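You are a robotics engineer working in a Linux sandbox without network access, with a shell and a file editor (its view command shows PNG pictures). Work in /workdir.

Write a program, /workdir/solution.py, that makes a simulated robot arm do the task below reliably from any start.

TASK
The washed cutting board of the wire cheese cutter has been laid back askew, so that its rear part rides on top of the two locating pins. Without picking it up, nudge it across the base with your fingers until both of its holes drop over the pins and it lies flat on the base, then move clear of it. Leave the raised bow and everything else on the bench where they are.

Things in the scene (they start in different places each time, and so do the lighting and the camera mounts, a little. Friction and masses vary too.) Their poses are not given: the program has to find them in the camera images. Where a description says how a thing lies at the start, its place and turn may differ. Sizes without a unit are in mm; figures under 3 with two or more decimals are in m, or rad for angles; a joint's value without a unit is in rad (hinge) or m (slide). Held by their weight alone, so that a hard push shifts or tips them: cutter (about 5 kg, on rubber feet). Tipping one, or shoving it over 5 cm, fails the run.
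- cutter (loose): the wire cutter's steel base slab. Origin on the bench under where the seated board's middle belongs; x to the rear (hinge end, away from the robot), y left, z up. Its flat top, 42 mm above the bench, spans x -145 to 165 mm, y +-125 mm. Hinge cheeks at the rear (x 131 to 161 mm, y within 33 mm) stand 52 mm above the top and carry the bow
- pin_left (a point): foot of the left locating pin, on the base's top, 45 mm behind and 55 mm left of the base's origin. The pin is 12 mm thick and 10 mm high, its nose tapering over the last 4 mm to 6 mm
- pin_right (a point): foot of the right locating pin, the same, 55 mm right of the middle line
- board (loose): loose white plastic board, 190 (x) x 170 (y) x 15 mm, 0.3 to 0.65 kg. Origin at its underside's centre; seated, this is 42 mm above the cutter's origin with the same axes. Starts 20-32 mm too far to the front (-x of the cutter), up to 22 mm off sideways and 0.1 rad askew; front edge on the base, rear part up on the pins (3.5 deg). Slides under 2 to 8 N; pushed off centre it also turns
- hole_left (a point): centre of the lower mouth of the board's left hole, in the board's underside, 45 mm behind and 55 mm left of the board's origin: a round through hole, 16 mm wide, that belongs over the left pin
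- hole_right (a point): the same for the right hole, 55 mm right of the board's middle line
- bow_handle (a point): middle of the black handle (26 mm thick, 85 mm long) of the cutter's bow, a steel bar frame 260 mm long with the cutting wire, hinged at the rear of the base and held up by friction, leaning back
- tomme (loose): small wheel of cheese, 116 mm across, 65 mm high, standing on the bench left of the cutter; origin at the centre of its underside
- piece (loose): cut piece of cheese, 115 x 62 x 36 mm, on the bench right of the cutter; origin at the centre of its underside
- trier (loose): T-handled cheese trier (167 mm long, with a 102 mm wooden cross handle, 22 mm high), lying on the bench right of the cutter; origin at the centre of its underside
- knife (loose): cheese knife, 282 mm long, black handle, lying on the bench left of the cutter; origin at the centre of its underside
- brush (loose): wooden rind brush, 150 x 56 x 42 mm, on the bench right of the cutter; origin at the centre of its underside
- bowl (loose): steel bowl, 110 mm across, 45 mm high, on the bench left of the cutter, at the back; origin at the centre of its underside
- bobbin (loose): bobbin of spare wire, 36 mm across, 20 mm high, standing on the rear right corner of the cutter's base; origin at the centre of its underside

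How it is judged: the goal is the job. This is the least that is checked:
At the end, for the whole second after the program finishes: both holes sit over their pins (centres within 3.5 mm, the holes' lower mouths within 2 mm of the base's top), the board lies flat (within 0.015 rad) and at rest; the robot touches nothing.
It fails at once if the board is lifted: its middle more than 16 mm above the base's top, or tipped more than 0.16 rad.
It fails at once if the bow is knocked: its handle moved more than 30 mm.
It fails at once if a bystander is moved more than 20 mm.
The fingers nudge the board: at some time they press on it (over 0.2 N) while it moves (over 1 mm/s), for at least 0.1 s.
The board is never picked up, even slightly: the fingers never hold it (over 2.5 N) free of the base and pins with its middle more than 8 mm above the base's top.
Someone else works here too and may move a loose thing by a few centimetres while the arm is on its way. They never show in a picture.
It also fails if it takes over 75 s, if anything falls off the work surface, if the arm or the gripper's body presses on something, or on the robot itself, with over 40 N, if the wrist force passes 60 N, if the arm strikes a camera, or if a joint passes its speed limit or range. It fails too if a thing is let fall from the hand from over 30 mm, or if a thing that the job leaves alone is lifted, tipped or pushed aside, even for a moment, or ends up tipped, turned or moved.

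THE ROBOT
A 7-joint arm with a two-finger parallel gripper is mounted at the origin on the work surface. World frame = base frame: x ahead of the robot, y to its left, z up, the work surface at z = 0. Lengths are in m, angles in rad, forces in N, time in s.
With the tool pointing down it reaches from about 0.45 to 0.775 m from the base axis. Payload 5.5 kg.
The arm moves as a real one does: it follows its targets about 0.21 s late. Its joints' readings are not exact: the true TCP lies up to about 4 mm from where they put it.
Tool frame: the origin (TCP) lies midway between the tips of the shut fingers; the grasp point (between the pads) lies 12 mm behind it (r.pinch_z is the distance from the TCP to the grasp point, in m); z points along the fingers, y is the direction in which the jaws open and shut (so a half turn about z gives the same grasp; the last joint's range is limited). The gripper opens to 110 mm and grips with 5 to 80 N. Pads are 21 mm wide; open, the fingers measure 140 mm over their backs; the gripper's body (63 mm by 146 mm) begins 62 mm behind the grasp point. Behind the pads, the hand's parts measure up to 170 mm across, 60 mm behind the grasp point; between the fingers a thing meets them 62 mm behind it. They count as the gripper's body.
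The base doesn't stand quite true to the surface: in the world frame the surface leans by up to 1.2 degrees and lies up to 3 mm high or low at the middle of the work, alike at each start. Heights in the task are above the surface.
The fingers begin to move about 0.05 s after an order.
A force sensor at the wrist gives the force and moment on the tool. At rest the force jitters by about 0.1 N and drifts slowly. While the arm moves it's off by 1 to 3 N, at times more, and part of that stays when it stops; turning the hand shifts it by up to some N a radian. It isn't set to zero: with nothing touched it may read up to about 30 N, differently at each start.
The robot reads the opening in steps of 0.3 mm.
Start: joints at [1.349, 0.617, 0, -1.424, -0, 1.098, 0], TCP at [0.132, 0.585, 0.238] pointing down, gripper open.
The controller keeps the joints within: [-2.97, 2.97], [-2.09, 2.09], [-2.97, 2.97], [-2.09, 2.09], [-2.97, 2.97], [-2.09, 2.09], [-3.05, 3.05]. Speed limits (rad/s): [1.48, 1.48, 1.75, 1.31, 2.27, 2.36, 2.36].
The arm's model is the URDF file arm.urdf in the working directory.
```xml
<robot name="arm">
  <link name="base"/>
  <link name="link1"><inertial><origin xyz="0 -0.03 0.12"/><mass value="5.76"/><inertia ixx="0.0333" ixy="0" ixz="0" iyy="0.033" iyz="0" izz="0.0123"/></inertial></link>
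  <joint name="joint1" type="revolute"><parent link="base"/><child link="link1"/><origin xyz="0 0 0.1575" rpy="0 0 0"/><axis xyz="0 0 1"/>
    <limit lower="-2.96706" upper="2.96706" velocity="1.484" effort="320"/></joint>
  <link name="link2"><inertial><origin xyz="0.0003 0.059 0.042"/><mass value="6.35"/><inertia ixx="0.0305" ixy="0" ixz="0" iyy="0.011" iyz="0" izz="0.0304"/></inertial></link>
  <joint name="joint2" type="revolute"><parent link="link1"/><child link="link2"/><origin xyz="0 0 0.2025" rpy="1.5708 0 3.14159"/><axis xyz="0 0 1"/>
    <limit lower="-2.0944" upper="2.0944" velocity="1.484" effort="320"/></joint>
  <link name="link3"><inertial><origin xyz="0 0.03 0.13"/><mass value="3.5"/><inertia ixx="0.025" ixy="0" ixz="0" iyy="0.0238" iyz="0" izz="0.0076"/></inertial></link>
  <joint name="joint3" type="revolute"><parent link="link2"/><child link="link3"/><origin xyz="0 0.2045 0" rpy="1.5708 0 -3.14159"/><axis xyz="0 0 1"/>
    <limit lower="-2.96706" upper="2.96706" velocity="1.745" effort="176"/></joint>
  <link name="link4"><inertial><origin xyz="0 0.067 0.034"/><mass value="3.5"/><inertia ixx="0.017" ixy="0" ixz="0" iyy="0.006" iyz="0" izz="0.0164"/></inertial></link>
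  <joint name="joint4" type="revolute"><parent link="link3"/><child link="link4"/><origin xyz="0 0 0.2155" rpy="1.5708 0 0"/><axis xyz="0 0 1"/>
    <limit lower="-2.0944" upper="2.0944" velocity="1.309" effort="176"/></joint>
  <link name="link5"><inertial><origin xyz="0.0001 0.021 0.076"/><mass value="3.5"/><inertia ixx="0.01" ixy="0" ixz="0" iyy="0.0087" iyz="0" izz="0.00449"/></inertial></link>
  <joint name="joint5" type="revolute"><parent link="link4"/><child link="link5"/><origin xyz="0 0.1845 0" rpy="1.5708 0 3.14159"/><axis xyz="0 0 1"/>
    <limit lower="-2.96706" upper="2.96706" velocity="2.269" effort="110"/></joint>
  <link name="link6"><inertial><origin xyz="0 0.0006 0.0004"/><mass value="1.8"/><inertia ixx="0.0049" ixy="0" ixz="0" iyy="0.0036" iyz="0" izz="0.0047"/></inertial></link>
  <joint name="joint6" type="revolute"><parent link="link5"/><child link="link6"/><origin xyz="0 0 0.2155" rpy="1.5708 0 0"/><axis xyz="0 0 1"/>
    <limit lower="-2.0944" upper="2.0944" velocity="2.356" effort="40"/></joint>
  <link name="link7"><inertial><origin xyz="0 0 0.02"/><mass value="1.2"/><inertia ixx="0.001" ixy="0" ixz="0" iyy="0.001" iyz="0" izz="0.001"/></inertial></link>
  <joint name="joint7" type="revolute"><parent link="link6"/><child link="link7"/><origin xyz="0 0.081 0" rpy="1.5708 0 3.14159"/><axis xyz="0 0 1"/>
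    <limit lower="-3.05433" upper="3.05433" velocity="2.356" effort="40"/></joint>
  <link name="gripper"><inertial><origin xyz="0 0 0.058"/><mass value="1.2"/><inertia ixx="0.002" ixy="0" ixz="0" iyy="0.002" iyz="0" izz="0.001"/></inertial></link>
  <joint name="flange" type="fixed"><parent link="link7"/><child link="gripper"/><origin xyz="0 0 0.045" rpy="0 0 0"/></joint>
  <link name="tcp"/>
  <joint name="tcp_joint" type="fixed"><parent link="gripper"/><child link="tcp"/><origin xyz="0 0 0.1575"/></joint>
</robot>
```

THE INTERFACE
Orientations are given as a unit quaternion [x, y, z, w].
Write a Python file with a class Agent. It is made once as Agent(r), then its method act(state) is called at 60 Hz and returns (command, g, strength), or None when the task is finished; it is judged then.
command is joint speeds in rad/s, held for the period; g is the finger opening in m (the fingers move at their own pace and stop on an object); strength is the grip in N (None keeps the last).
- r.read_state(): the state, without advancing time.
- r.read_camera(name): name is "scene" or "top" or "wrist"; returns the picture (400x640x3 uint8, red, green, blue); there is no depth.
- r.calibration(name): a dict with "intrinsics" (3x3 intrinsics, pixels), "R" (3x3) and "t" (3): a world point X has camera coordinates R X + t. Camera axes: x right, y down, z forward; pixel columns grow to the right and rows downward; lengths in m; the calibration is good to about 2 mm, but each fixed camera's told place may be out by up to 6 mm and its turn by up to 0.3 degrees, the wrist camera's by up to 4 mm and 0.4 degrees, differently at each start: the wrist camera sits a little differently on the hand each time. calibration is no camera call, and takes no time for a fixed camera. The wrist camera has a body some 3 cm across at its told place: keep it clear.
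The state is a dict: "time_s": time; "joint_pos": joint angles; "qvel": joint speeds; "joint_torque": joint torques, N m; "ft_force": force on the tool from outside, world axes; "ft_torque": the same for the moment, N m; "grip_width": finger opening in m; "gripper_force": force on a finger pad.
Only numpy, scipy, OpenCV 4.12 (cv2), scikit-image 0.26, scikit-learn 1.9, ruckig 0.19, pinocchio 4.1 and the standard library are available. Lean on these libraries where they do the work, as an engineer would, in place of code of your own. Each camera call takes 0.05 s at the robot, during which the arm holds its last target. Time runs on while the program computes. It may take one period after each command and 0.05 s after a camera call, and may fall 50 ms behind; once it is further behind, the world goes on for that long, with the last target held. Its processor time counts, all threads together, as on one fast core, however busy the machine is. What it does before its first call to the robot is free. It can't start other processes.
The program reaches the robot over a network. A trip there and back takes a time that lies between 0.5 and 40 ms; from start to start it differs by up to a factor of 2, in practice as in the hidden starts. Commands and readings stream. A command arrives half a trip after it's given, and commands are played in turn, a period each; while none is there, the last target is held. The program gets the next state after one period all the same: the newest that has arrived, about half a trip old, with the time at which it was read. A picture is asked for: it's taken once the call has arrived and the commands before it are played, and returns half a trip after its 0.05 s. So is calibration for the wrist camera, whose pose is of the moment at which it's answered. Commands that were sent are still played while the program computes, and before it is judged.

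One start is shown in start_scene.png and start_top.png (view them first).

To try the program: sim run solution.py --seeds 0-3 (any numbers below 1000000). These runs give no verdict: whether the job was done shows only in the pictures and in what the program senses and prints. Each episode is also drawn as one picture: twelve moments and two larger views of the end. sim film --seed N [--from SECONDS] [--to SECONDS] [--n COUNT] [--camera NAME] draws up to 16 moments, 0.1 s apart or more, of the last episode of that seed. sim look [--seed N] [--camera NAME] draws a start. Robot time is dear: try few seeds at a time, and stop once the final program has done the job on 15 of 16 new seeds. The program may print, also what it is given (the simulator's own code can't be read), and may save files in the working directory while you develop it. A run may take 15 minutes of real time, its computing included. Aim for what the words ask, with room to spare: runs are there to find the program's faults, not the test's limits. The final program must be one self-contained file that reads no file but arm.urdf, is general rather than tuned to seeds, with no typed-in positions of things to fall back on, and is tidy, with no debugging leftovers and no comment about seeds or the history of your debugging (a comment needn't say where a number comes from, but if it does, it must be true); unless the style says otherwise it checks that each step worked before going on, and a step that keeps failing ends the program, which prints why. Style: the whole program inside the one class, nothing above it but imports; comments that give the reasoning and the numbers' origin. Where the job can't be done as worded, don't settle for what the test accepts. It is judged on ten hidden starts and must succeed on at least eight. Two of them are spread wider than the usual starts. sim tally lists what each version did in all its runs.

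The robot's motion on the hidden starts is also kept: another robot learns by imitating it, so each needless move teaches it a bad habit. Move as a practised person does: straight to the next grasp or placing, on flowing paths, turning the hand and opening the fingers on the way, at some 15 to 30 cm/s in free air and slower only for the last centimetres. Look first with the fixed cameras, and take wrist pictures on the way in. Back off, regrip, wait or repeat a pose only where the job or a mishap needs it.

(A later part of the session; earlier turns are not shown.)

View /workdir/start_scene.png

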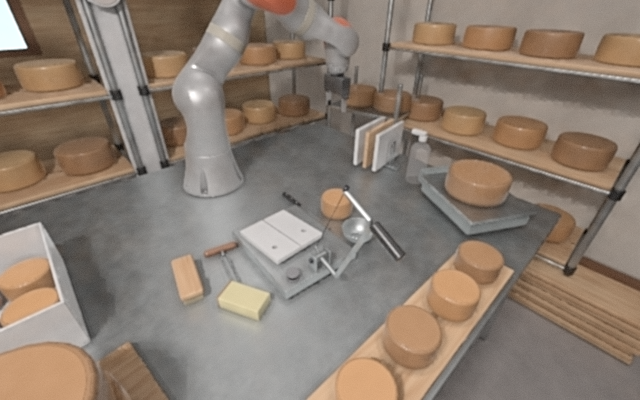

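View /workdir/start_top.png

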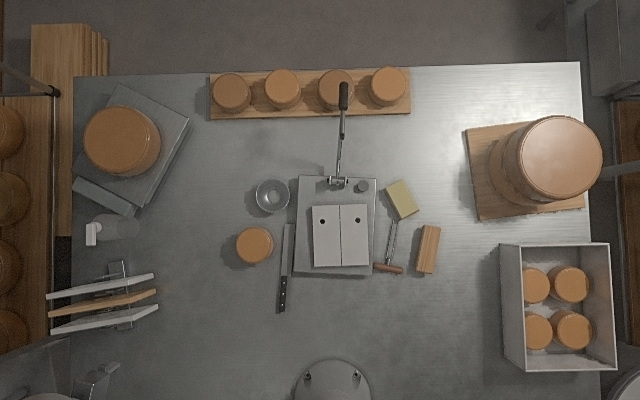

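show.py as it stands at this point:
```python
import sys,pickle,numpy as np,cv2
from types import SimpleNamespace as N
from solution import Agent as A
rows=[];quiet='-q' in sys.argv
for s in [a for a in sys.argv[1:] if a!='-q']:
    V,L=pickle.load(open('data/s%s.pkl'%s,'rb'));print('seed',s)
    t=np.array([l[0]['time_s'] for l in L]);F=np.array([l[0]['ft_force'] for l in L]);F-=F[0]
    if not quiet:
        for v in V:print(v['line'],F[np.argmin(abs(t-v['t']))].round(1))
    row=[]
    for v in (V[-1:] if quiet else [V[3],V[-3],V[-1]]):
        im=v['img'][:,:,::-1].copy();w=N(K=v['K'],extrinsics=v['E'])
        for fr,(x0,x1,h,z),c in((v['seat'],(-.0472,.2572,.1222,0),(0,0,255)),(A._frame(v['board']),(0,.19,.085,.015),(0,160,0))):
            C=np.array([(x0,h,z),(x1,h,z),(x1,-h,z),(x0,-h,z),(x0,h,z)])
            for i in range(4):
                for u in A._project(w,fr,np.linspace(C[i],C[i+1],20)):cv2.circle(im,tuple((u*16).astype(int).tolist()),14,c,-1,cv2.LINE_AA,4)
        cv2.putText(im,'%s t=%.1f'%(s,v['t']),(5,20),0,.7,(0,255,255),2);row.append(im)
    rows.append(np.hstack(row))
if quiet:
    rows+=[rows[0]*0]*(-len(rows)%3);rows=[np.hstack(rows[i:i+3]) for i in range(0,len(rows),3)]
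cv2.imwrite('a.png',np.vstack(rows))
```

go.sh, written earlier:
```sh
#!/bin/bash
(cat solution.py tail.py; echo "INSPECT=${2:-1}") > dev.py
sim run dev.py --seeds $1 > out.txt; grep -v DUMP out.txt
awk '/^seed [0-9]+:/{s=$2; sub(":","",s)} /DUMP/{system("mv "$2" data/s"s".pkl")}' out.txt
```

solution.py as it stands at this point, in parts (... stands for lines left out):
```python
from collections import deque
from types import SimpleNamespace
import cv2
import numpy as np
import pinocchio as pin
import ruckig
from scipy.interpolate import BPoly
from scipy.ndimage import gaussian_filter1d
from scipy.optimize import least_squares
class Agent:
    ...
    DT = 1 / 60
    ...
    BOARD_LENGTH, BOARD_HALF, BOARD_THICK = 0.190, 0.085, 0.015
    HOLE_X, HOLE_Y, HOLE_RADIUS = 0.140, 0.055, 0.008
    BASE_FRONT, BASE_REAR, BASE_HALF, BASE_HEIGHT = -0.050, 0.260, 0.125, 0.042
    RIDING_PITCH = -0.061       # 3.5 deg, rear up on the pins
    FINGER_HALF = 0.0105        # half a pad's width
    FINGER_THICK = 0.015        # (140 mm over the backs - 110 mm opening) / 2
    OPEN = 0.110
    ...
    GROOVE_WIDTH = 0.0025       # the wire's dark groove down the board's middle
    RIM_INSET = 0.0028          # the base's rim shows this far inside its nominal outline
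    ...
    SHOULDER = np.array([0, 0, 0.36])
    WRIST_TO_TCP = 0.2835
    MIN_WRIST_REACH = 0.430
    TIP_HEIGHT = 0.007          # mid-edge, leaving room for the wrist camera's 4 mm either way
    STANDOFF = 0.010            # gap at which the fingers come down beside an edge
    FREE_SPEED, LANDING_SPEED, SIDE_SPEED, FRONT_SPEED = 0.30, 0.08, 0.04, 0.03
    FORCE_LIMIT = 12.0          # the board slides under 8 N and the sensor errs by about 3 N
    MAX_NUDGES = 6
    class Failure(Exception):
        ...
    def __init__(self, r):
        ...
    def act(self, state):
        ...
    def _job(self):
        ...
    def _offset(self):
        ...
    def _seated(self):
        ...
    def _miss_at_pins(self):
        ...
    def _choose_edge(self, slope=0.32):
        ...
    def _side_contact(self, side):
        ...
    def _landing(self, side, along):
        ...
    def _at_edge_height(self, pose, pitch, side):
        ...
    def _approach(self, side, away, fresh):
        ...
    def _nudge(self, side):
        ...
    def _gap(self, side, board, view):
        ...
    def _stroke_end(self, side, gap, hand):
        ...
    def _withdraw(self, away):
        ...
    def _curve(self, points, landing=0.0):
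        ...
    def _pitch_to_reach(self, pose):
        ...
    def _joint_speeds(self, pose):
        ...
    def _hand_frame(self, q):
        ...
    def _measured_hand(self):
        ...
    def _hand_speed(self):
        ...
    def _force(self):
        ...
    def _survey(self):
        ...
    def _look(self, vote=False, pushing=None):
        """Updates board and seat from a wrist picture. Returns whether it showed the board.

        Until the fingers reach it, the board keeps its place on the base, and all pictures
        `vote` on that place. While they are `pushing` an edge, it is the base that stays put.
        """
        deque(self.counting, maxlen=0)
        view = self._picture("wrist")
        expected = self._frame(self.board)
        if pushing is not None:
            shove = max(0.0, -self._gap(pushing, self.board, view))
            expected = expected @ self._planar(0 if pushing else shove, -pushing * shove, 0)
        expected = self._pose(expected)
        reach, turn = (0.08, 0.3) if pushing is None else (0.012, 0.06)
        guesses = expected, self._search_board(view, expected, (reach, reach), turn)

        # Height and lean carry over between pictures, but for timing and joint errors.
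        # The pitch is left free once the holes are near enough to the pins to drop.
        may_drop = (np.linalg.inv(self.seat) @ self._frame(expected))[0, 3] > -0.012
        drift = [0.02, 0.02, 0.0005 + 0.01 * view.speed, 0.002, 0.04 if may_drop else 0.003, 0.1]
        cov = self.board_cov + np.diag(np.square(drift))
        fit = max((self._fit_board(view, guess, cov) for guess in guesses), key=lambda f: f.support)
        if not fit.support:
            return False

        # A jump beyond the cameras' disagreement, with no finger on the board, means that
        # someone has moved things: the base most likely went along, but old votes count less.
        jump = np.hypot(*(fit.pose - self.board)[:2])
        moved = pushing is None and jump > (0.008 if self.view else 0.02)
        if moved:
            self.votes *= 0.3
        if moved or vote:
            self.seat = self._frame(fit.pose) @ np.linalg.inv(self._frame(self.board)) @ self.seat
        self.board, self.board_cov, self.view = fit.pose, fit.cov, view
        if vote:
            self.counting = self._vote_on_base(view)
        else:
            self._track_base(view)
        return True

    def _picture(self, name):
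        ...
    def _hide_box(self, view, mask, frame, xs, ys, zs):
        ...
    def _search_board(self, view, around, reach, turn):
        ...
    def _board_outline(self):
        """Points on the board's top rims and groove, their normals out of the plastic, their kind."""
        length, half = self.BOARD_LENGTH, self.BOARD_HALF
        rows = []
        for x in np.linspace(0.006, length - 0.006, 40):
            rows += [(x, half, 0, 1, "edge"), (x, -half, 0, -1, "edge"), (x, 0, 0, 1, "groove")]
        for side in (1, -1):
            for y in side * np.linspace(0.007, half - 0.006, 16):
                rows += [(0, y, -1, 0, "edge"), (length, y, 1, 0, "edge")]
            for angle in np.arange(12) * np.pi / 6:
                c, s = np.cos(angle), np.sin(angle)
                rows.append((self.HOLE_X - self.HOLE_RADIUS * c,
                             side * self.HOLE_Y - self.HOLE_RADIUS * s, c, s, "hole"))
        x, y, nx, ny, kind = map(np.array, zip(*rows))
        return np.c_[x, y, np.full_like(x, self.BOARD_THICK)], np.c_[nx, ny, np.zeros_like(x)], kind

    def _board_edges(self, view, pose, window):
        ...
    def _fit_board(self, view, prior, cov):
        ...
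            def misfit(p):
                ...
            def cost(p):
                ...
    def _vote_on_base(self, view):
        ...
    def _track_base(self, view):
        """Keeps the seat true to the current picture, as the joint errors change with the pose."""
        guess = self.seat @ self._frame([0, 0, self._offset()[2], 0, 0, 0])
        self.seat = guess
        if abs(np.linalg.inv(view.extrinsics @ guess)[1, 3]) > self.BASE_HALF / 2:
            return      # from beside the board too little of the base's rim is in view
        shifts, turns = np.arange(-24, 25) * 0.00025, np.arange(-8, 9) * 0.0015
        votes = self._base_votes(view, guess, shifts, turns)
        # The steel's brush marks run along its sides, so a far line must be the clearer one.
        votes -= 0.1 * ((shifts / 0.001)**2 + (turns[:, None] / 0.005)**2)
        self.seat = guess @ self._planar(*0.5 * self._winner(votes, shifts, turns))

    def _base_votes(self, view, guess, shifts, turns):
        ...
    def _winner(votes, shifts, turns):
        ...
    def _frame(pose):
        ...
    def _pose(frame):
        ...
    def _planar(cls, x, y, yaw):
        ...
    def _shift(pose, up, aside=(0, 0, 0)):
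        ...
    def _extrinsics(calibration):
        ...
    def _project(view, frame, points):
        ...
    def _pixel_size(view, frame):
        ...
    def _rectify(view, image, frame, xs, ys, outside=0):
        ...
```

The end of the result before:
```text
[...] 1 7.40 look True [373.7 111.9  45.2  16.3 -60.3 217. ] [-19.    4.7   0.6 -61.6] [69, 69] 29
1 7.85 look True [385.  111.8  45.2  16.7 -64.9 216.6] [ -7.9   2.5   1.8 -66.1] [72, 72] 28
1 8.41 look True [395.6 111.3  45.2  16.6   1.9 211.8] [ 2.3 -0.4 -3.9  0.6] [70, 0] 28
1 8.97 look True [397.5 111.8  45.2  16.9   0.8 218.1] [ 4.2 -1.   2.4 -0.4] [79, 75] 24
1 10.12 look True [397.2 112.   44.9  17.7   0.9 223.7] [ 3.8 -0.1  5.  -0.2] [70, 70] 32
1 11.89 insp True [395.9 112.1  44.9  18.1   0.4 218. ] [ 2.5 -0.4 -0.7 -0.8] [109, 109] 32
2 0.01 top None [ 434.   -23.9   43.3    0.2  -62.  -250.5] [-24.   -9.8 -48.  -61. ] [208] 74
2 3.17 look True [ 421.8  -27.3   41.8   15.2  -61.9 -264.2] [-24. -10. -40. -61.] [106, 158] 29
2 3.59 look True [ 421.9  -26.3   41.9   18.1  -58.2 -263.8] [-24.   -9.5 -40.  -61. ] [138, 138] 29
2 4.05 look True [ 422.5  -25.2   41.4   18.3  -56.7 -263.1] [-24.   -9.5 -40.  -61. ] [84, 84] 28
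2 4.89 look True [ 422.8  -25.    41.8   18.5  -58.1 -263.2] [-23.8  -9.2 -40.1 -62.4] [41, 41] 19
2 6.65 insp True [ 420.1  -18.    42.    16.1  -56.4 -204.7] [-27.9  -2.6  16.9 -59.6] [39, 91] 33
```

```bash
cd /workdir; python3 - <<'E'
s=open('solution.py').read()
def rep(a,b):
    global s
    assert s.count(a)==1,(s.count(a),a)
    s=s.replace(a,b)
rep('''        guess = self.seat @ self._frame([0, 0, self._offset()[2], 0, 0, 0])
        self.seat = guess
''','''        # The board's front edge lies on the base, so it gives the base's height and roll.
        self.seat = guess = self.seat @ self._frame(self._offset() * [0, 0, 1, 1, 0, 0])
''')
rep("view.speed, 0.002,","view.speed, 0.004,")
rep("length - 0.006, 40)","length - 0.006, 50)")
rep("half - 0.006, 16)","half - 0.006, 20)")
open('solution.py','w').write(s)
E
./go.sh 2-6; python3 show.py 2 3 4 5 6;python3 show.py -q 2 3 4 5 6 >/dev/null
```

View /workdir/a.png

```text
seed 2: ran (1.46 s, 0.1 s of it while the program computed)
  peaks (forces smoothed over 0.04 s; joint_speed as a share of its limit): {'wrist_N': 0.03, 'joint_speed': 0.0}
  printed:
    Traceback (most recent call last):
      File "/workdir/dev.py", line 714, in act
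        try: o=super().act(st)
               ~~~~~~~~~~~^^^^
      File "/workdir/dev.py", line 89, in act
        self.hand = next(self.script)
                    ~~~~^^^^^^^^^^^^^
      File "/workdir/dev.py", line 705, in _job
        try: yield from super()._job()
             ^^^^^^^^^^^^^^^^^^^^^^^^^
      File "/workdir/dev.py", line 106, in _job
        landed = yield from self._approach(side, away, fresh)
                 ^^^^^^^^^^^^^^^^^^^^^^^^^^^^^^^^^^^^^^^^^^^^
      File "/workdir/dev.py", line 701, in _approach
        ok=yield from super()._approach(*a)
           ^^^^^^^^^^^^^^^^^^^^^^^^^^^^^^^^
      File "/workdir/dev.py", line 202, in _approach
        for pose, left in self._curve(points, landing=self.LANDING):
                                                      ^^^^^^^^^^^^
    AttributeError: 'Agent' object has no attribute 'LANDING'
    
seed 3: ran (1.47 s, 0.1 s of it while the program computed)
  peaks (forces smoothed over 0.04 s; joint_speed as a share of its limit): {'wrist_N': 0.03, 'joint_speed': 0.0}
  printed:
    Traceback (most recent call last):
      File "/workdir/dev.py", line 714, in act
        try: o=super().act(st)
               ~~~~~~~~~~~^^^^
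      File "/workdir/dev.py", line 89, in act
        self.hand = next(self.script)
                    ~~~~^^^^^^^^^^^^^
      File "/workdir/dev.py", line 705, in _job
        try: yield from super()._job()
             ^^^^^^^^^^^^^^^^^^^^^^^^^
      File "/workdir/dev.py", line 106, in _job
        landed = yield from self._approach(side, away, fresh)
                 ^^^^^^^^^^^^^^^^^^^^^^^^^^^^^^^^^^^^^^^^^^^^
      File "/workdir/dev.py", line 701, in _approach
        ok=yield from super()._approach(*a)
           ^^^^^^^^^^^^^^^^^^^^^^^^^^^^^^^^
      File "/workdir/dev.py", line 202, in _approach
        for pose, left in self._curve(points, landing=self.LANDING):
                                                      ^^^^^^^^^^^^
    AttributeError: 'Agent' object has no attribute 'LANDING'
    
seed 4: ran (1.47 s, 0.11 s of it while the program computed)
  peaks (forces smoothed over 0.04 s; joint_speed as a share of its limit): {'wrist_N': 0.03, 'joint_speed': 0.0}
  printed:
    Traceback (most recent call last):
      File "/workdir/dev.py", line 714, in act
        try: o=super().act(st)
               ~~~~~~~~~~~^^^^
      File "/workdir/dev.py", line 89, in act
        self.hand = next(self.script)
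                    ~~~~^^^^^^^^^^^^^
      File "/workdir/dev.py", line 705, in _job
        try: yield from super()._job()
             ^^^^^^^^^^^^^^^^^^^^^^^^^
      File "/workdir/dev.py", line 106, in _job
        landed = yield from self._approach(side, away, fresh)
                 ^^^^^^^^^^^^^^^^^^^^^^^^^^^^^^^^^^^^^^^^^^^^
      File "/workdir/dev.py", line 701, in _approach
        ok=yield from super()._approach(*a)
           ^^^^^^^^^^^^^^^^^^^^^^^^^^^^^^^^
      File "/workdir/dev.py", line 202, in _approach
        for pose, left in self._curve(points, landing=self.LANDING):
                                                      ^^^^^^^^^^^^
    AttributeError: 'Agent' object has no attribute 'LANDING'
    
seed 5: ran (1.46 s, 0.09 s of it while the program computed)
  peaks (forces smoothed over 0.04 s; joint_speed as a share of its limit): {'wrist_N': 0.03, 'joint_speed': 0.0}
  printed:
    Traceback (most recent call last):
      File "/workdir/dev.py", line 714, in act
        try: o=super().act(st)
               ~~~~~~~~~~~^^^^
      File "/workdir/dev.py", line 89, in act
        self.hand = next(self.script)
                    ~~~~^^^^^^^^^^^^^
      File "/workdir/dev.py", line 705, in _job
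        try: yield from super()._job()
             ^^^^^^^^^^^^^^^^^^^^^^^^^
      File "/workdir/dev.py", line 106, in _job
        landed = yield from self._approach(side, away, fresh)
                 ^^^^^^^^^^^^^^^^^^^^^^^^^^^^^^^^^^^^^^^^^^^^
      File "/workdir/dev.py", line 701, in _approach
        ok=yield from super()._approach(*a)
           ^^^^^^^^^^^^^^^^^^^^^^^^^^^^^^^^
      File "/workdir/dev.py", line 202, in _approach
        for pose, left in self._curve(points, landing=self.LANDING):
                                                      ^^^^^^^^^^^^
    AttributeError: 'Agent' object has no attribute 'LANDING'
    
seed 6: ran (1.46 s, 0.09 s of it while the program computed)
  peaks (forces smoothed over 0.04 s; joint_speed as a share of its limit): {'wrist_N': 0.03, 'joint_speed': 0.0}
  printed:
    Traceback (most recent call last):
      File "/workdir/dev.py", line 714, in act
        try: o=super().act(st)
               ~~~~~~~~~~~^^^^
      File "/workdir/dev.py", line 89, in act
        self.hand = next(self.script)
                    ~~~~^^^^^^^^^^^^^
      File "/workdir/dev.py", line 705, in _job
        try: yield from super()._job()
             ^^^^^^^^^^^^^^^^^^^^^^^^^
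      File "/workdir/dev.py", line 106, in _job
        landed = yield from self._approach(side, away, fresh)
                 ^^^^^^^^^^^^^^^^^^^^^^^^^^^^^^^^^^^^^^^^^^^^
      File "/workdir/dev.py", line 701, in _approach
        ok=yield from super()._approach(*a)
           ^^^^^^^^^^^^^^^^^^^^^^^^^^^^^^^^
      File "/workdir/dev.py", line 202, in _approach
        for pose, left in self._curve(points, landing=self.LANDING):
                                                      ^^^^^^^^^^^^
    AttributeError: 'Agent' object has no attribute 'LANDING'
    
5 run
seed 2
 0.01 top  e=None B  434.1  -23.9   43.3    0.3  -62.0 -250.4 | off  -24.0   -9.8  -48.0  -61.0 | hand    0.0    0.0    0.0    0.0    0.0 | 79ms [254] [0. 0. 0.]
Traceback (most recent call last):
  File "/workdir/show.py", line 11, in <module>
    for v in (V[-1:] if quiet else [V[3],V[-3],V[-1]]):
                                    ~^^^
IndexError: list index out of range
```

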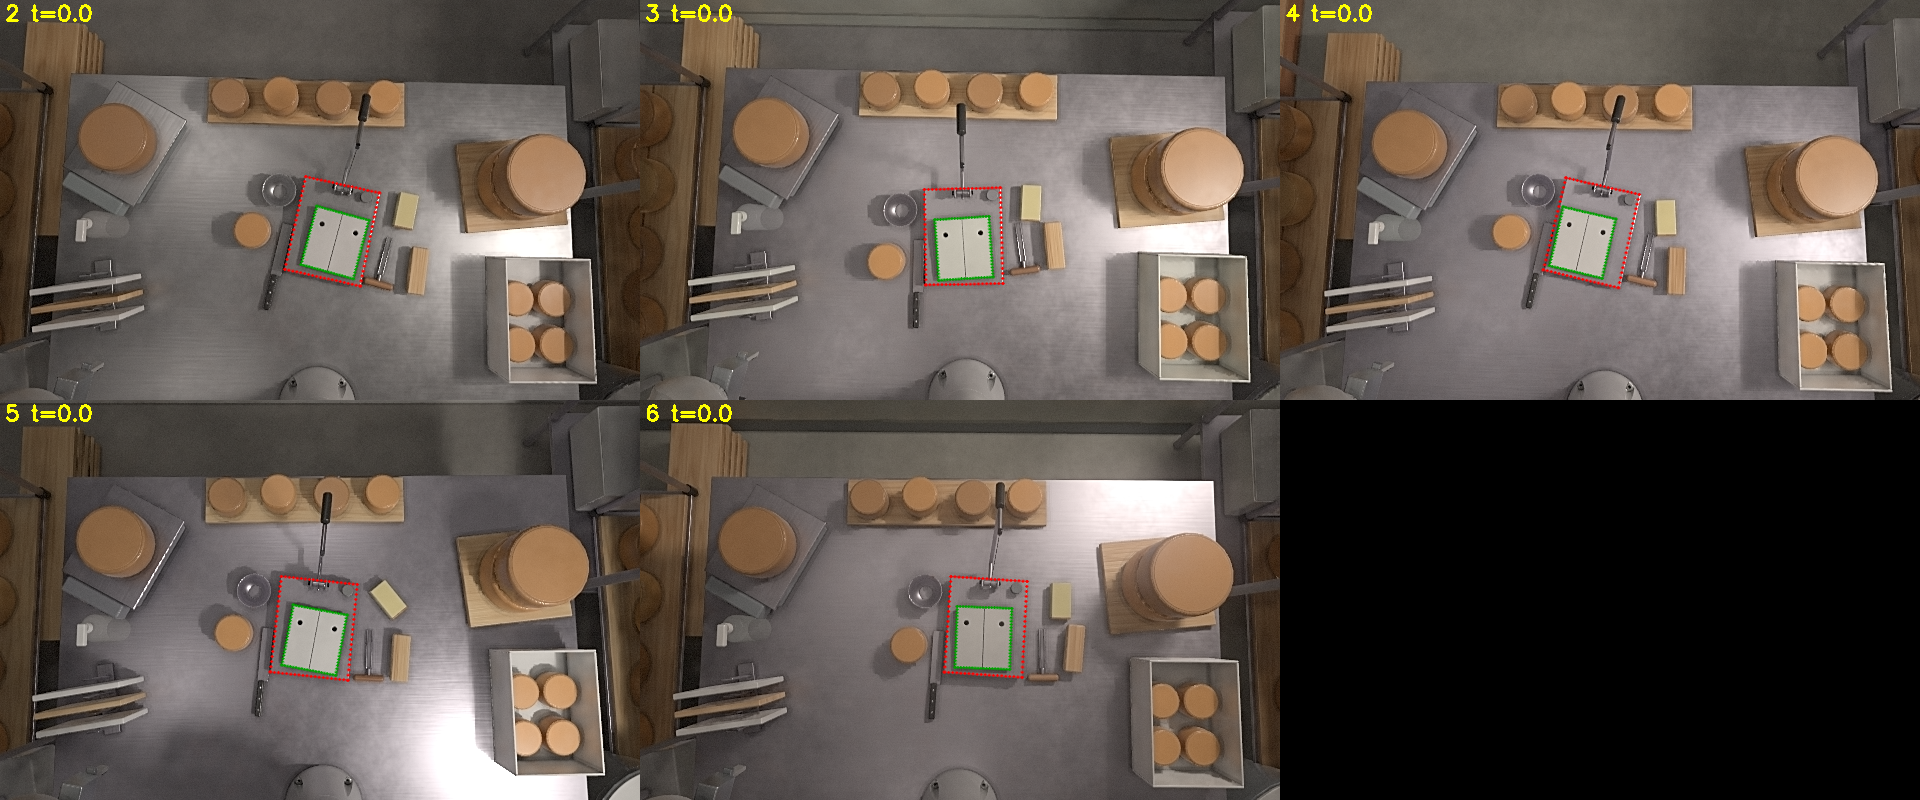

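```bash
cd /workdir; sed -i 's/^    STANDOFF = 0.010 .*/&\n    LANDING = 0.030             # the slow last part of a descent: from just above the board/' solution.py
python3 - <<'E'
import re
s=open('solution.py').read()
import solution
print([n for n in set(re.findall(r'self\.(_\w+|[A-Z]\w+)',s)) if not hasattr(solution.Agent,n)])
E
./go.sh 2; grep -q Traceback out.txt || { ./go.sh 3-6; python3 show.py 2 3 4 5 6;python3 show.py -q 2 3 4 5 6 >/dev/null; }
```

View /workdir/a.png

```text
[]
seed 2: ran (14.18 s, 0.09 s of it while the program computed)
  peaks (forces smoothed over 0.04 s; joint_speed as a share of its limit): {'wrist_N': 2.85, 'joint_speed': 0.47}
  printed:
    nudge -1 [-23.7  -8.6 -43.9] -> [-28.4   0.    6.9 -61. ]
    nudge 0 [-28.1  -1.1  10.6] -> [ 0.1 -0.1  2.3  4.2]
    The board is seated (0.4, 0.2 mm off, turned -0.001, tipped 0.002 rad).
    job time 10.9417
seed 2 drawn, picture: /workdir/pics/film_13_2.png
1 run
seed 3: ran (10.09 s, 0.09 s of it while the program computed)
  peaks (forces smoothed over 0.04 s; joint_speed as a share of its limit): {'wrist_N': 2.95, 'joint_speed': 0.52}
  printed:
    nudge 0 [-26.4  -5.8  47. ] -> [0.7 0.1 1.7 3.3]
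    The board is seated (0.4, 0.7 mm off, turned 0.000, tipped -0.006 rad).
    job time 6.8333
seed 4: ran (13.32 s, 0.09 s of it while the program computed)
  peaks (forces smoothed over 0.04 s; joint_speed as a share of its limit): {'wrist_N': 2.83, 'joint_speed': 0.52}
  printed:
    nudge 1 [-27.5  23.1   1.5] -> [-28.9   2.   -9.3 -62.5]
    nudge 0 [-28.7   2.3 -11.8] -> [ 1.2 -0.2  4.2 -0. ]
    The board is seated (0.7, 0.5 mm off, turned 0.000, tipped -0.009 rad).
    job time 10.0583
seed 5: ran (13.66 s, 0.09 s of it while the program computed)
  peaks (forces smoothed over 0.04 s; joint_speed as a share of its limit): {'wrist_N': 2.8, 'joint_speed': 0.46}
  printed:
    nudge -1 [-28.6   5.7 -95.6] -> [-33.    8.5 -50.8 -60.2]
    nudge 0 [-31.8   6.8 -39.4] -> [ 2.2 -0.4 -0.9 -3. ]
    The board is seated (1.8, -0.0 mm off, turned 0.002, tipped -0.004 rad).
    job time 10.4
seed 6: ran (13.42 s, 0.09 s of it while the program computed)
  peaks (forces smoothed over 0.04 s; joint_speed as a share of its limit): {'wrist_N': 2.91, 'joint_speed': 0.53}
  printed:
    nudge 1 [-24.7   4.9  24.4] -> [-27.9  -0.2 -13.8 -61.9]
    nudge 0 [-27.8  -0.9 -15.6] -> [  0.7   0.8 -10.5   4.6]
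    The board is seated (0.4, 1.1 mm off, turned -0.009, tipped 0.006 rad).
    job time 10.1583
seed 3 drawn, picture: /workdir/pics/film_17_3.png
seed 4 drawn, picture: /workdir/pics/film_17_4.png
seed 5 drawn, picture: /workdir/pics/film_17_5.png
seed 6 drawn, picture: /workdir/pics/film_17_6.png
4 run
seed 2
 0.01 top  e=None B  434.1  -23.9   43.3    0.3  -62.0 -250.4 | off  -24.0   -9.8  -48.0  -61.0 | hand    0.0    0.0    0.0    0.0    0.0 | 78ms [254] [0. 0. 0.]
 3.19 vote e=None B  421.9  -27.2   41.8   15.2  -61.9 -264.2 | off  -24.0   -9.8  -48.0  -61.0 | hand   46.6   -6.8  160.2    4.6  206.2 | 27ms [126, 204] [-0.3 -2.7  0.1]
 3.50 vote e=None B  421.8  -26.3   41.8   18.9  -59.3 -263.8 | off  -24.0   -8.9  -44.0  -61.0 | hand   83.3  -68.3  131.5    0.0   72.8 | 27ms [170, 170] [ 0.9 -0.4  1. ]
 3.89 vote e=None B  422.5  -25.2   41.2   19.0  -58.3 -263.1 | off  -24.0   -8.9  -44.0  -61.0 | hand  102.2 -117.7   71.6   -2.4  -29.1 | 29ms [105, 105] [-0.8 -0.  -0.1]
 4.56 look e=None B  422.8  -25.0   41.3   20.1  -58.3 -263.0 | off  -23.7   -8.6  -43.9  -61.0 | hand  105.9 -124.4   14.1   -2.5  -43.9 | 31ms [53, 53] [-0.8 -0.1 -0.2]
 4.97 look e=-1   B  422.7  -24.8   41.7   21.8  -58.6 -263.3 | off  -23.9   -8.4  -44.1  -61.4 | hand  106.0 -121.0    8.9   -2.8  -44.1 | 17ms [51, 50] [-1.1 -0.7 -1. ]
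 5.29 look e=-1   B  422.1  -23.4   41.5   23.1  -59.6 -254.4 | off  -24.8   -7.2  -35.0  -62.2 | hand  106.1 -111.0    9.2   -2.9  -44.1 | 17ms [53, 53] [-1.1 -0.9 -1.5]
 5.80 look e=-1   B  420.1  -15.6   41.7   25.9  -59.4 -212.6 | off  -28.4    0.0    6.9  -61.0 | hand  106.1  -98.8    9.3   -3.0  -44.1 | 19ms [53, 53] [-0.9 -1.6 -0.2]
 7.09 look e=None B  418.5  -16.7   41.9   11.9  -53.2 -206.8 | off  -28.7   -1.6   11.0  -54.9 | hand  -22.7  -15.9   54.4   83.2   -2.7 | 28ms [125, 125] [-1.   1.   0.9]
 7.74 look e=None B  418.9  -17.4   41.7   10.5  -54.1 -207.2 | off  -28.1   -1.1   10.6  -55.8 | hand  -48.9   -0.5   14.0  107.8    9.5 | 34ms [94, 94] [-1.5 -0.3 -0.8]
 8.20 look e=0    B  418.9  -17.4   42.1   10.4  -53.7 -207.5 | off  -28.1   -1.0   11.0  -55.4 | hand  -44.7   -0.3    8.0  105.6    9.4 | 23ms [96, 96] [-1.1 -0.6 -0. ]
 8.59 look e=0    B  421.0  -17.7   42.2   10.7  -53.4 -212.9 | off  -25.9   -0.9    5.6  -55.1 | hand  -35.1    0.0    7.8  105.7    6.5 | 22ms [101, 101] [-2.1 -0.3 -0.6]
 8.98 look e=0    B  430.9  -19.6   42.3   10.5  -55.6 -216.1 | off  -15.9   -0.6    2.4  -57.4 | hand  -25.1    0.3    7.8  105.7    3.8 | 23ms [98, 100] [-2.6 -0.1 -0.8]
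 9.78 look e=0    B  446.7  -22.4   42.2   10.4    6.0 -216.3 | off    0.1   -0.1    2.3    4.2 | hand   -9.0    0.8    8.2  105.2    2.2 | 23ms [95, 94] [-0.9 -0.5  0.3]
10.94 look e=None B  446.4  -22.4   42.5   11.0    3.4 -215.7 | off    0.4    0.2   -0.8    1.6 | hand  -23.2    2.5  111.3  104.9   -1.6 | 29ms [115, 115] [-0.7 -0.7  1.2]
12.88 insp e=None B  446.4  -22.4   42.5   11.0    3.4 -215.7 | off    0.4    0.2   -0.8    1.6 | hand  110.0   -0.0   75.0    0.0   -0.0 | 0ms [115, 115] [-1.  -0.5  0.2]
seed 3
 0.01 top  e=None B  386.6    6.3   46.1    0.9  -63.5   87.6 | off  -27.0   -5.1   44.0  -61.0 | hand    0.0    0.0    0.0    0.0    0.0 | 79ms [254] [0. 0. 0.]
 2.47 vote e=None B  380.8    0.7   32.4  -21.0  -73.8   95.9 | off  -27.0   -5.1   44.0  -61.0 | hand  -61.0  119.3  180.9  189.6  272.7 | 28ms [108, 108] [ 0.4 -2.5 -0.3]
 2.77 vote e=None B  382.9    8.4   43.0   -2.2  -67.0   83.4 | off  -26.0   -5.7   48.0  -61.0 | hand  -52.5   42.7  132.9  225.5  153.9 | 27ms [89, 108] [ 1.2 -3.1 -0.5]
 3.17 vote e=None B  383.9    8.7   44.5   12.4  -61.5   77.4 | off  -26.5   -5.7   48.0  -61.0 | hand  -49.5   -2.4   66.2  244.4   67.5 | 33ms [104, 104] [-0.2 -1.1 -1.6]
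 3.83 look e=None B  384.2    8.4   44.7   15.6  -56.9   76.3 | off  -26.4   -5.8   47.0  -56.3 | hand  -47.2   -6.2   14.8  235.3   44.7 | 39ms [92, 60] [ 0.1 -0.9 -0.8]
 4.28 look e=0    B  384.1    8.4   44.7   16.0  -55.9   76.2 | off  -26.1   -5.5   46.9  -55.3 | hand  -42.5   -5.3    9.3  231.4   38.7 | 31ms [89, 67] [ 0.4 -0.9 -0.1]
 4.67 look e=0    B  390.4   10.0   44.8   16.4  -56.9   54.7 | off  -20.2   -4.1   25.5  -56.6 | hand  -33.4   -3.3    9.2  231.3   25.3 | 26ms [91, 90] [-1.2 -0.9 -0.5]
 5.07 look e=0    B  400.2   12.2   44.9   17.3  -59.5   41.7 | off  -10.3   -2.0   12.5  -59.4 | hand  -23.6   -1.0    9.2  231.1   12.0 | 27ms [92, 92] [-0.6 -1.4 -0.7]
 5.67 look e=0    B  411.2   14.8   44.8   17.0    3.4   30.4 | off    0.7    0.1    1.7    3.3 | hand  -13.0    1.1    9.5  230.4    1.3 | 30ms [87, 56] [ 0.1 -0.9 -0.3]
 6.83 look e=None B  410.8   15.2   44.7   16.4   -5.6   30.1 | off    0.4    0.7    0.0   -5.7 | hand  -27.7    3.0  112.5  230.1   -0.3 | 33ms [102, 102] [-0.2 -0.8 -0. ]
 8.79 insp e=None B  410.8   15.2   44.7   16.4   -5.6   30.1 | off    0.4    0.7    0.0   -5.7 | hand  110.0    0.0   75.0    0.1    0.0 | 0ms [102, 102] [-0.1 -0.8 -0.3]
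seed 4
 0.01 top  e=None B  431.3   97.8   42.0    1.9  -62.3 -217.3 | off  -28.0   19.5    0.0  -61.0 | hand    0.0    0.0    0.0    0.0    0.0 | 77ms [252] [0. 0. 0.]
 2.32 vote e=None B  432.2   95.0   40.7   13.0  -55.3 -216.3 | off  -28.0   19.5    0.0  -61.0 | hand  -34.9  196.6  167.9   -1.5  316.7 | 33ms [111, 130] [ 0.3  1.6 -0.5]
 2.62 vote e=None B  432.1   95.1   40.8   13.2  -53.0 -217.1 | off  -28.0   23.5    0.0  -61.0 | hand   24.7  162.8  135.7   -6.7  129.6 | 32ms [206, 183] [1.7 0.8 1.9]
 3.02 vote e=None B  432.1   91.3   35.4   11.9  -50.7 -219.5 | off  -28.0   23.5    0.0  -61.0 | hand   60.4  141.6   76.4  -10.1   18.5 | 29ms [93, 93] [ 0.6  1.9 -1.9]
 3.69 look e=None B  432.5   90.3   36.5   12.2  -51.7 -218.0 | off  -27.5   23.1    1.5  -62.0 | hand   66.7  134.4   13.5  -10.1    0.3 | 32ms [59, 59] [ 0.5  2.1 -0.3]
 4.10 look e=1    B  432.5   90.9   37.1   13.0  -52.1 -218.8 | off  -27.6   23.8    0.8  -62.4 | hand   66.9  130.7    7.4  -10.3    0.2 | 21ms [52, 54] [ 0.5  2.  -0.5]
 4.42 look e=1    B  430.6   84.7   37.4   13.2  -52.2 -222.8 | off  -28.1   17.3   -3.1  -62.6 | hand   66.8  120.7    7.3  -10.3    0.2 | 19ms [48, 50] [ 0.8  2.5 -1. ]
 5.03 look e=1    B  426.5   70.0   37.1   13.7  -52.0 -229.0 | off  -28.9    2.0   -9.3  -62.5 | hand   66.7  104.9    8.9  -10.3    0.2 | 19ms [61, 57] [ 0.7  3.  -1. ]
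 6.24 look e=None B  425.4   72.2   40.2   15.8  -50.6 -229.1 | off  -29.8    3.0  -11.6  -61.1 | hand  -28.3   21.0   51.7   36.3  -10.6 | 34ms [126, 126] [-1.   1.1 -0.2]
 6.91 look e=None B  426.6   72.6   40.5   15.6  -50.2 -229.3 | off  -28.7    2.3  -11.8  -60.7 | hand  -50.2    2.2   12.4   52.8  -12.4 | 40ms [95, 95] [1.  2.3 0. ]
 7.38 look e=0    B  427.0   72.4   40.7   15.7  -49.9 -228.9 | off  -28.4    1.8  -12.1  -60.4 | hand  -45.7    1.3    7.2   50.3  -11.7 | 24ms [94, 94] [0.8 1.8 0.1]
 7.78 look e=0    B  431.6   71.1   40.8   15.5  -51.6 -221.2 | off  -23.6    1.1   -3.7  -61.9 | hand  -36.1    0.3    7.1   50.4   -7.7 | 25ms [100, 100] [ 0.1  2.  -0.2]
 8.18 look e=0    B  441.3   68.5   40.8   15.6  -53.8 -218.5 | off  -13.5    0.2   -1.7  -64.1 | hand  -26.1   -0.6    7.1   50.5   -6.1 | 24ms [100, 100] [-0.4  1.6 -0.9]
 8.89 look e=0    B  455.7   65.1   40.8   15.7   10.3 -214.6 | off    1.2   -0.2    4.2   -0.0 | hand  -12.4   -0.9    7.5   50.1   -1.5 | 28ms [91, 92] [0.6 1.9 0.2]
10.06 look e=None B  455.3   65.7   41.0   14.5    1.1 -217.2 | off    0.7    0.5    0.2   -9.2 | hand  -28.1    0.9  110.6   49.8   -2.9 | 31ms [117, 117] [0.1 1.6 0.8]
12.03 insp e=None B  455.3   65.7   41.0   14.5    1.1 -217.2 | off    0.7    0.5    0.2   -9.2 | hand  110.0   -0.0   75.0    0.0   -0.0 | 0ms [117, 117] [0.6 1.9 0.3]
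seed 5
 0.01 top  e=None B  425.8   42.8   43.4    1.0  -61.8 -202.6 | off  -26.9    2.6  -80.0  -61.0 | hand    0.0    0.0    0.0    0.0    0.0 | 76ms [254] [0. 0. 0.]
 3.00 vote e=None B  426.4   39.6   42.0   17.0  -55.0 -211.7 | off  -26.9    2.6  -80.0  -61.0 | hand   30.5   -4.2  161.9   -1.7  172.6 | 26ms [203, 203] [ 3.5 -2.   0.7]
 3.29 vote e=None B  427.1   39.5   42.4   18.3  -53.5 -211.8 | off  -26.9    4.7  -84.0  -61.0 | hand   66.7  -60.5  133.8   -5.6   35.5 | 25ms [200, 200] [ 1.9 -2.3  2.4]
 3.68 vote e=None B  427.4   39.1   42.8   18.6  -52.7 -210.6 | off  -28.9    6.0  -96.0  -61.0 | hand   89.8 -107.5   71.9   -8.0  -80.6 | 25ms [110, 110] [ 2.5 -0.6 -1.3]
 4.34 look e=None B  427.7   38.7   42.8   19.6  -52.7 -210.3 | off  -28.6    5.7  -95.6  -61.1 | hand   94.8 -116.1   15.0   -8.2  -95.8 | 30ms [53, 53] [ 2.1 -0.6 -0. ]
 4.75 look e=-1   B  427.8   39.0   42.6   21.3  -52.9 -211.0 | off  -28.5    5.9  -96.2  -61.4 | hand   94.9 -112.8    9.6   -8.5  -95.9 | 17ms [52, 52] [ 1.  -0.8 -0. ]
 5.36 look e=-1   B  423.7   42.0   42.6   23.3  -52.5 -165.7 | off  -33.0    8.5  -50.8  -60.2 | hand   94.9  -96.9    9.3   -8.8  -95.9 | 18ms [53, 53] [ 1.7 -1.4  0.6]
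 6.63 look e=None B  422.2   41.0   41.9   13.3  -50.6 -159.2 | off  -32.5    7.1  -43.5  -57.7 | hand  -25.9   -8.8   56.1   61.1  -57.7 | 31ms [110, 110] [2.  1.  0.7]
 7.29 look e=None B  421.7   41.0   41.4   14.4  -53.6 -160.5 | off  -31.8    6.8  -39.4  -60.7 | hand  -51.6    7.9   14.3   83.5  -39.9 | 36ms [92, 92] [ 1.4 -0.8 -0.8]
 7.75 look e=0    B  421.8   41.0   41.3   14.1  -54.7 -161.5 | off  -30.7    6.9  -38.9  -61.8 | hand  -46.5    7.1    8.5   81.4  -33.8 | 27ms [94, 95] [ 1.5 -0.8  0.1]
 8.14 look e=0    B  430.0   38.4   41.3   13.8  -57.0 -149.6 | off  -23.1    5.2  -27.0  -64.0 | hand  -37.7    5.2    8.2   81.6  -24.0 | 24ms [95, 95] [ 0.8 -0.6  1.4]
 8.53 look e=0    B  439.4   35.2   41.3   13.8  -59.6 -137.8 | off  -13.3    2.8  -15.9  -66.3 | hand  -28.0    2.6    8.0   81.7  -13.7 | 25ms [95, 94] [1.1 0.2 1.2]
 9.24 look e=0    B  454.4   30.0   41.2   14.1    3.6 -121.2 | off    2.2   -0.4   -0.9   -3.0 | hand  -14.5   -0.1    7.9   81.6    1.1 | 26ms [94, 93] [ 1.9 -0.7  0.2]
10.40 look e=None B  454.1   30.1   41.3   15.2    3.0 -119.8 | off    1.8   -0.0    2.0   -3.6 | hand  -29.9    1.7  110.8   81.3    2.8 | 30ms [102, 102] [ 1.8 -0.3  0.8]
12.36 insp e=None B  454.1   30.1   41.3   15.2    3.0 -119.8 | off    1.8   -0.0    2.0   -3.6 | hand  110.0   -0.0   75.0    0.0   -0.0 | 0ms [102, 102] [ 1.6 -0.6 -0. ]
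seed 6
 0.01 top  e=None B  444.1  -71.7   41.7    0.1  -61.3  -24.7 | off  -25.5    4.8   28.0  -61.0 | hand    0.0    0.0    0.0    0.0    0.0 | 81ms [254] [0. 0. 0.]
 2.73 vote e=None B  440.0  -73.2   41.3    5.2  -61.9  -31.7 | off  -25.5    4.8   28.0  -61.0 | hand   25.0  215.7  163.9    2.0  278.2 | 30ms [161, 161] [ 1.7 -2.9 -0.9]
 3.04 vote e=None B  441.0  -71.7   42.7    9.1  -58.7  -35.1 | off  -25.0    5.4   24.0  -61.0 | hand   71.3  161.5  132.0   -1.6  138.0 | 27ms [159, 158] [ 2.3 -2.2  0.8]
 3.43 vote e=None B  441.4  -71.4   43.7   10.9  -58.6  -35.2 | off  -25.0    5.4   24.0  -61.0 | hand  101.7  124.1   69.9   -2.3   39.9 | 27ms [89, 89] [ 1.3 -1.7  0.1]
 4.10 look e=None B  441.7  -71.9   43.6    9.3  -58.5  -34.7 | off  -24.7    4.9   24.4  -61.0 | hand  107.2  118.7   14.6   -2.3   24.1 | 35ms [54, 53] [ 0.6 -1.9 -0.7]
 4.52 look e=1    B  441.8  -72.1   43.8    7.8  -59.5  -35.3 | off  -24.6    4.7   23.7  -62.0 | hand  107.3  114.9    9.3   -2.5   24.1 | 19ms [52, 52] [ 0.3 -2.1 -0. ]
 5.11 look e=1    B  438.2  -76.8   43.5    6.5  -59.1  -72.7 | off  -27.9   -0.2  -13.8  -61.9 | hand  107.3  100.2    9.3   -2.6   24.1 | 19ms [51, 51] [ 1.3 -1.2 -0.5]
 6.40 look e=None B  438.4  -76.4   44.0   18.3  -55.3  -76.9 | off  -27.9   -0.1  -15.8  -58.3 | hand  -23.4   17.3   53.5    9.8   -6.6 | 35ms [130, 130] [-0.3 -2.   0.4]
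 7.06 look e=None B  438.6  -76.8   44.1   18.9  -54.5  -77.5 | off  -27.8   -0.9  -15.6  -57.5 | hand  -48.3    0.2   12.4   13.9  -15.0 | 33ms [98, 98] [ 0.4 -1.7 -0.5]
 7.53 look e=0    B  438.8  -76.8   44.1   19.1  -53.7  -77.1 | off  -27.5   -0.5  -13.8  -56.7 | hand  -43.8    0.3    7.1   11.8  -11.8 | 24ms [97, 97] [ 1.1 -2.1 -0.3]
 7.92 look e=0    B  443.8  -77.0   44.2   19.0  -54.8  -69.6 | off  -22.6   -0.8   -7.0  -57.6 | hand  -34.1    0.0    7.0   12.1   -8.6 | 23ms [100, 100] [-0.1 -2.2  0.9]
 8.32 look e=0    B  453.9  -77.3   44.3   19.0  -57.6  -66.1 | off  -12.5   -0.2   -1.2  -60.5 | hand  -24.1    0.6    6.9   12.1   -2.9 | 23ms [100, 100] [-0.3 -1.9  0.4]
 9.00 look e=0    B  467.0  -77.4   44.3   18.6    7.6  -74.2 | off    0.7    0.8  -10.5    4.6 | hand  -11.4    1.2    7.1   11.8   -1.7 | 24ms [100, 100] [ 1.  -1.7  0.3]
10.16 look e=None B  466.7  -76.8   44.2   19.6    8.8  -73.2 | off    0.4    1.1   -8.8    5.8 | hand  -26.3    2.9  110.2   11.4   -0.9 | 29ms [122, 122] [ 1.2 -2.1  1. ]
12.12 insp e=None B  466.7  -76.8   44.2   19.6    8.8  -73.2 | off    0.4    1.1   -8.8    5.8 | hand  110.0    0.0   75.0    0.0   -0.0 | 0ms [122, 122] [ 0.7 -1.8  0.1]
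```

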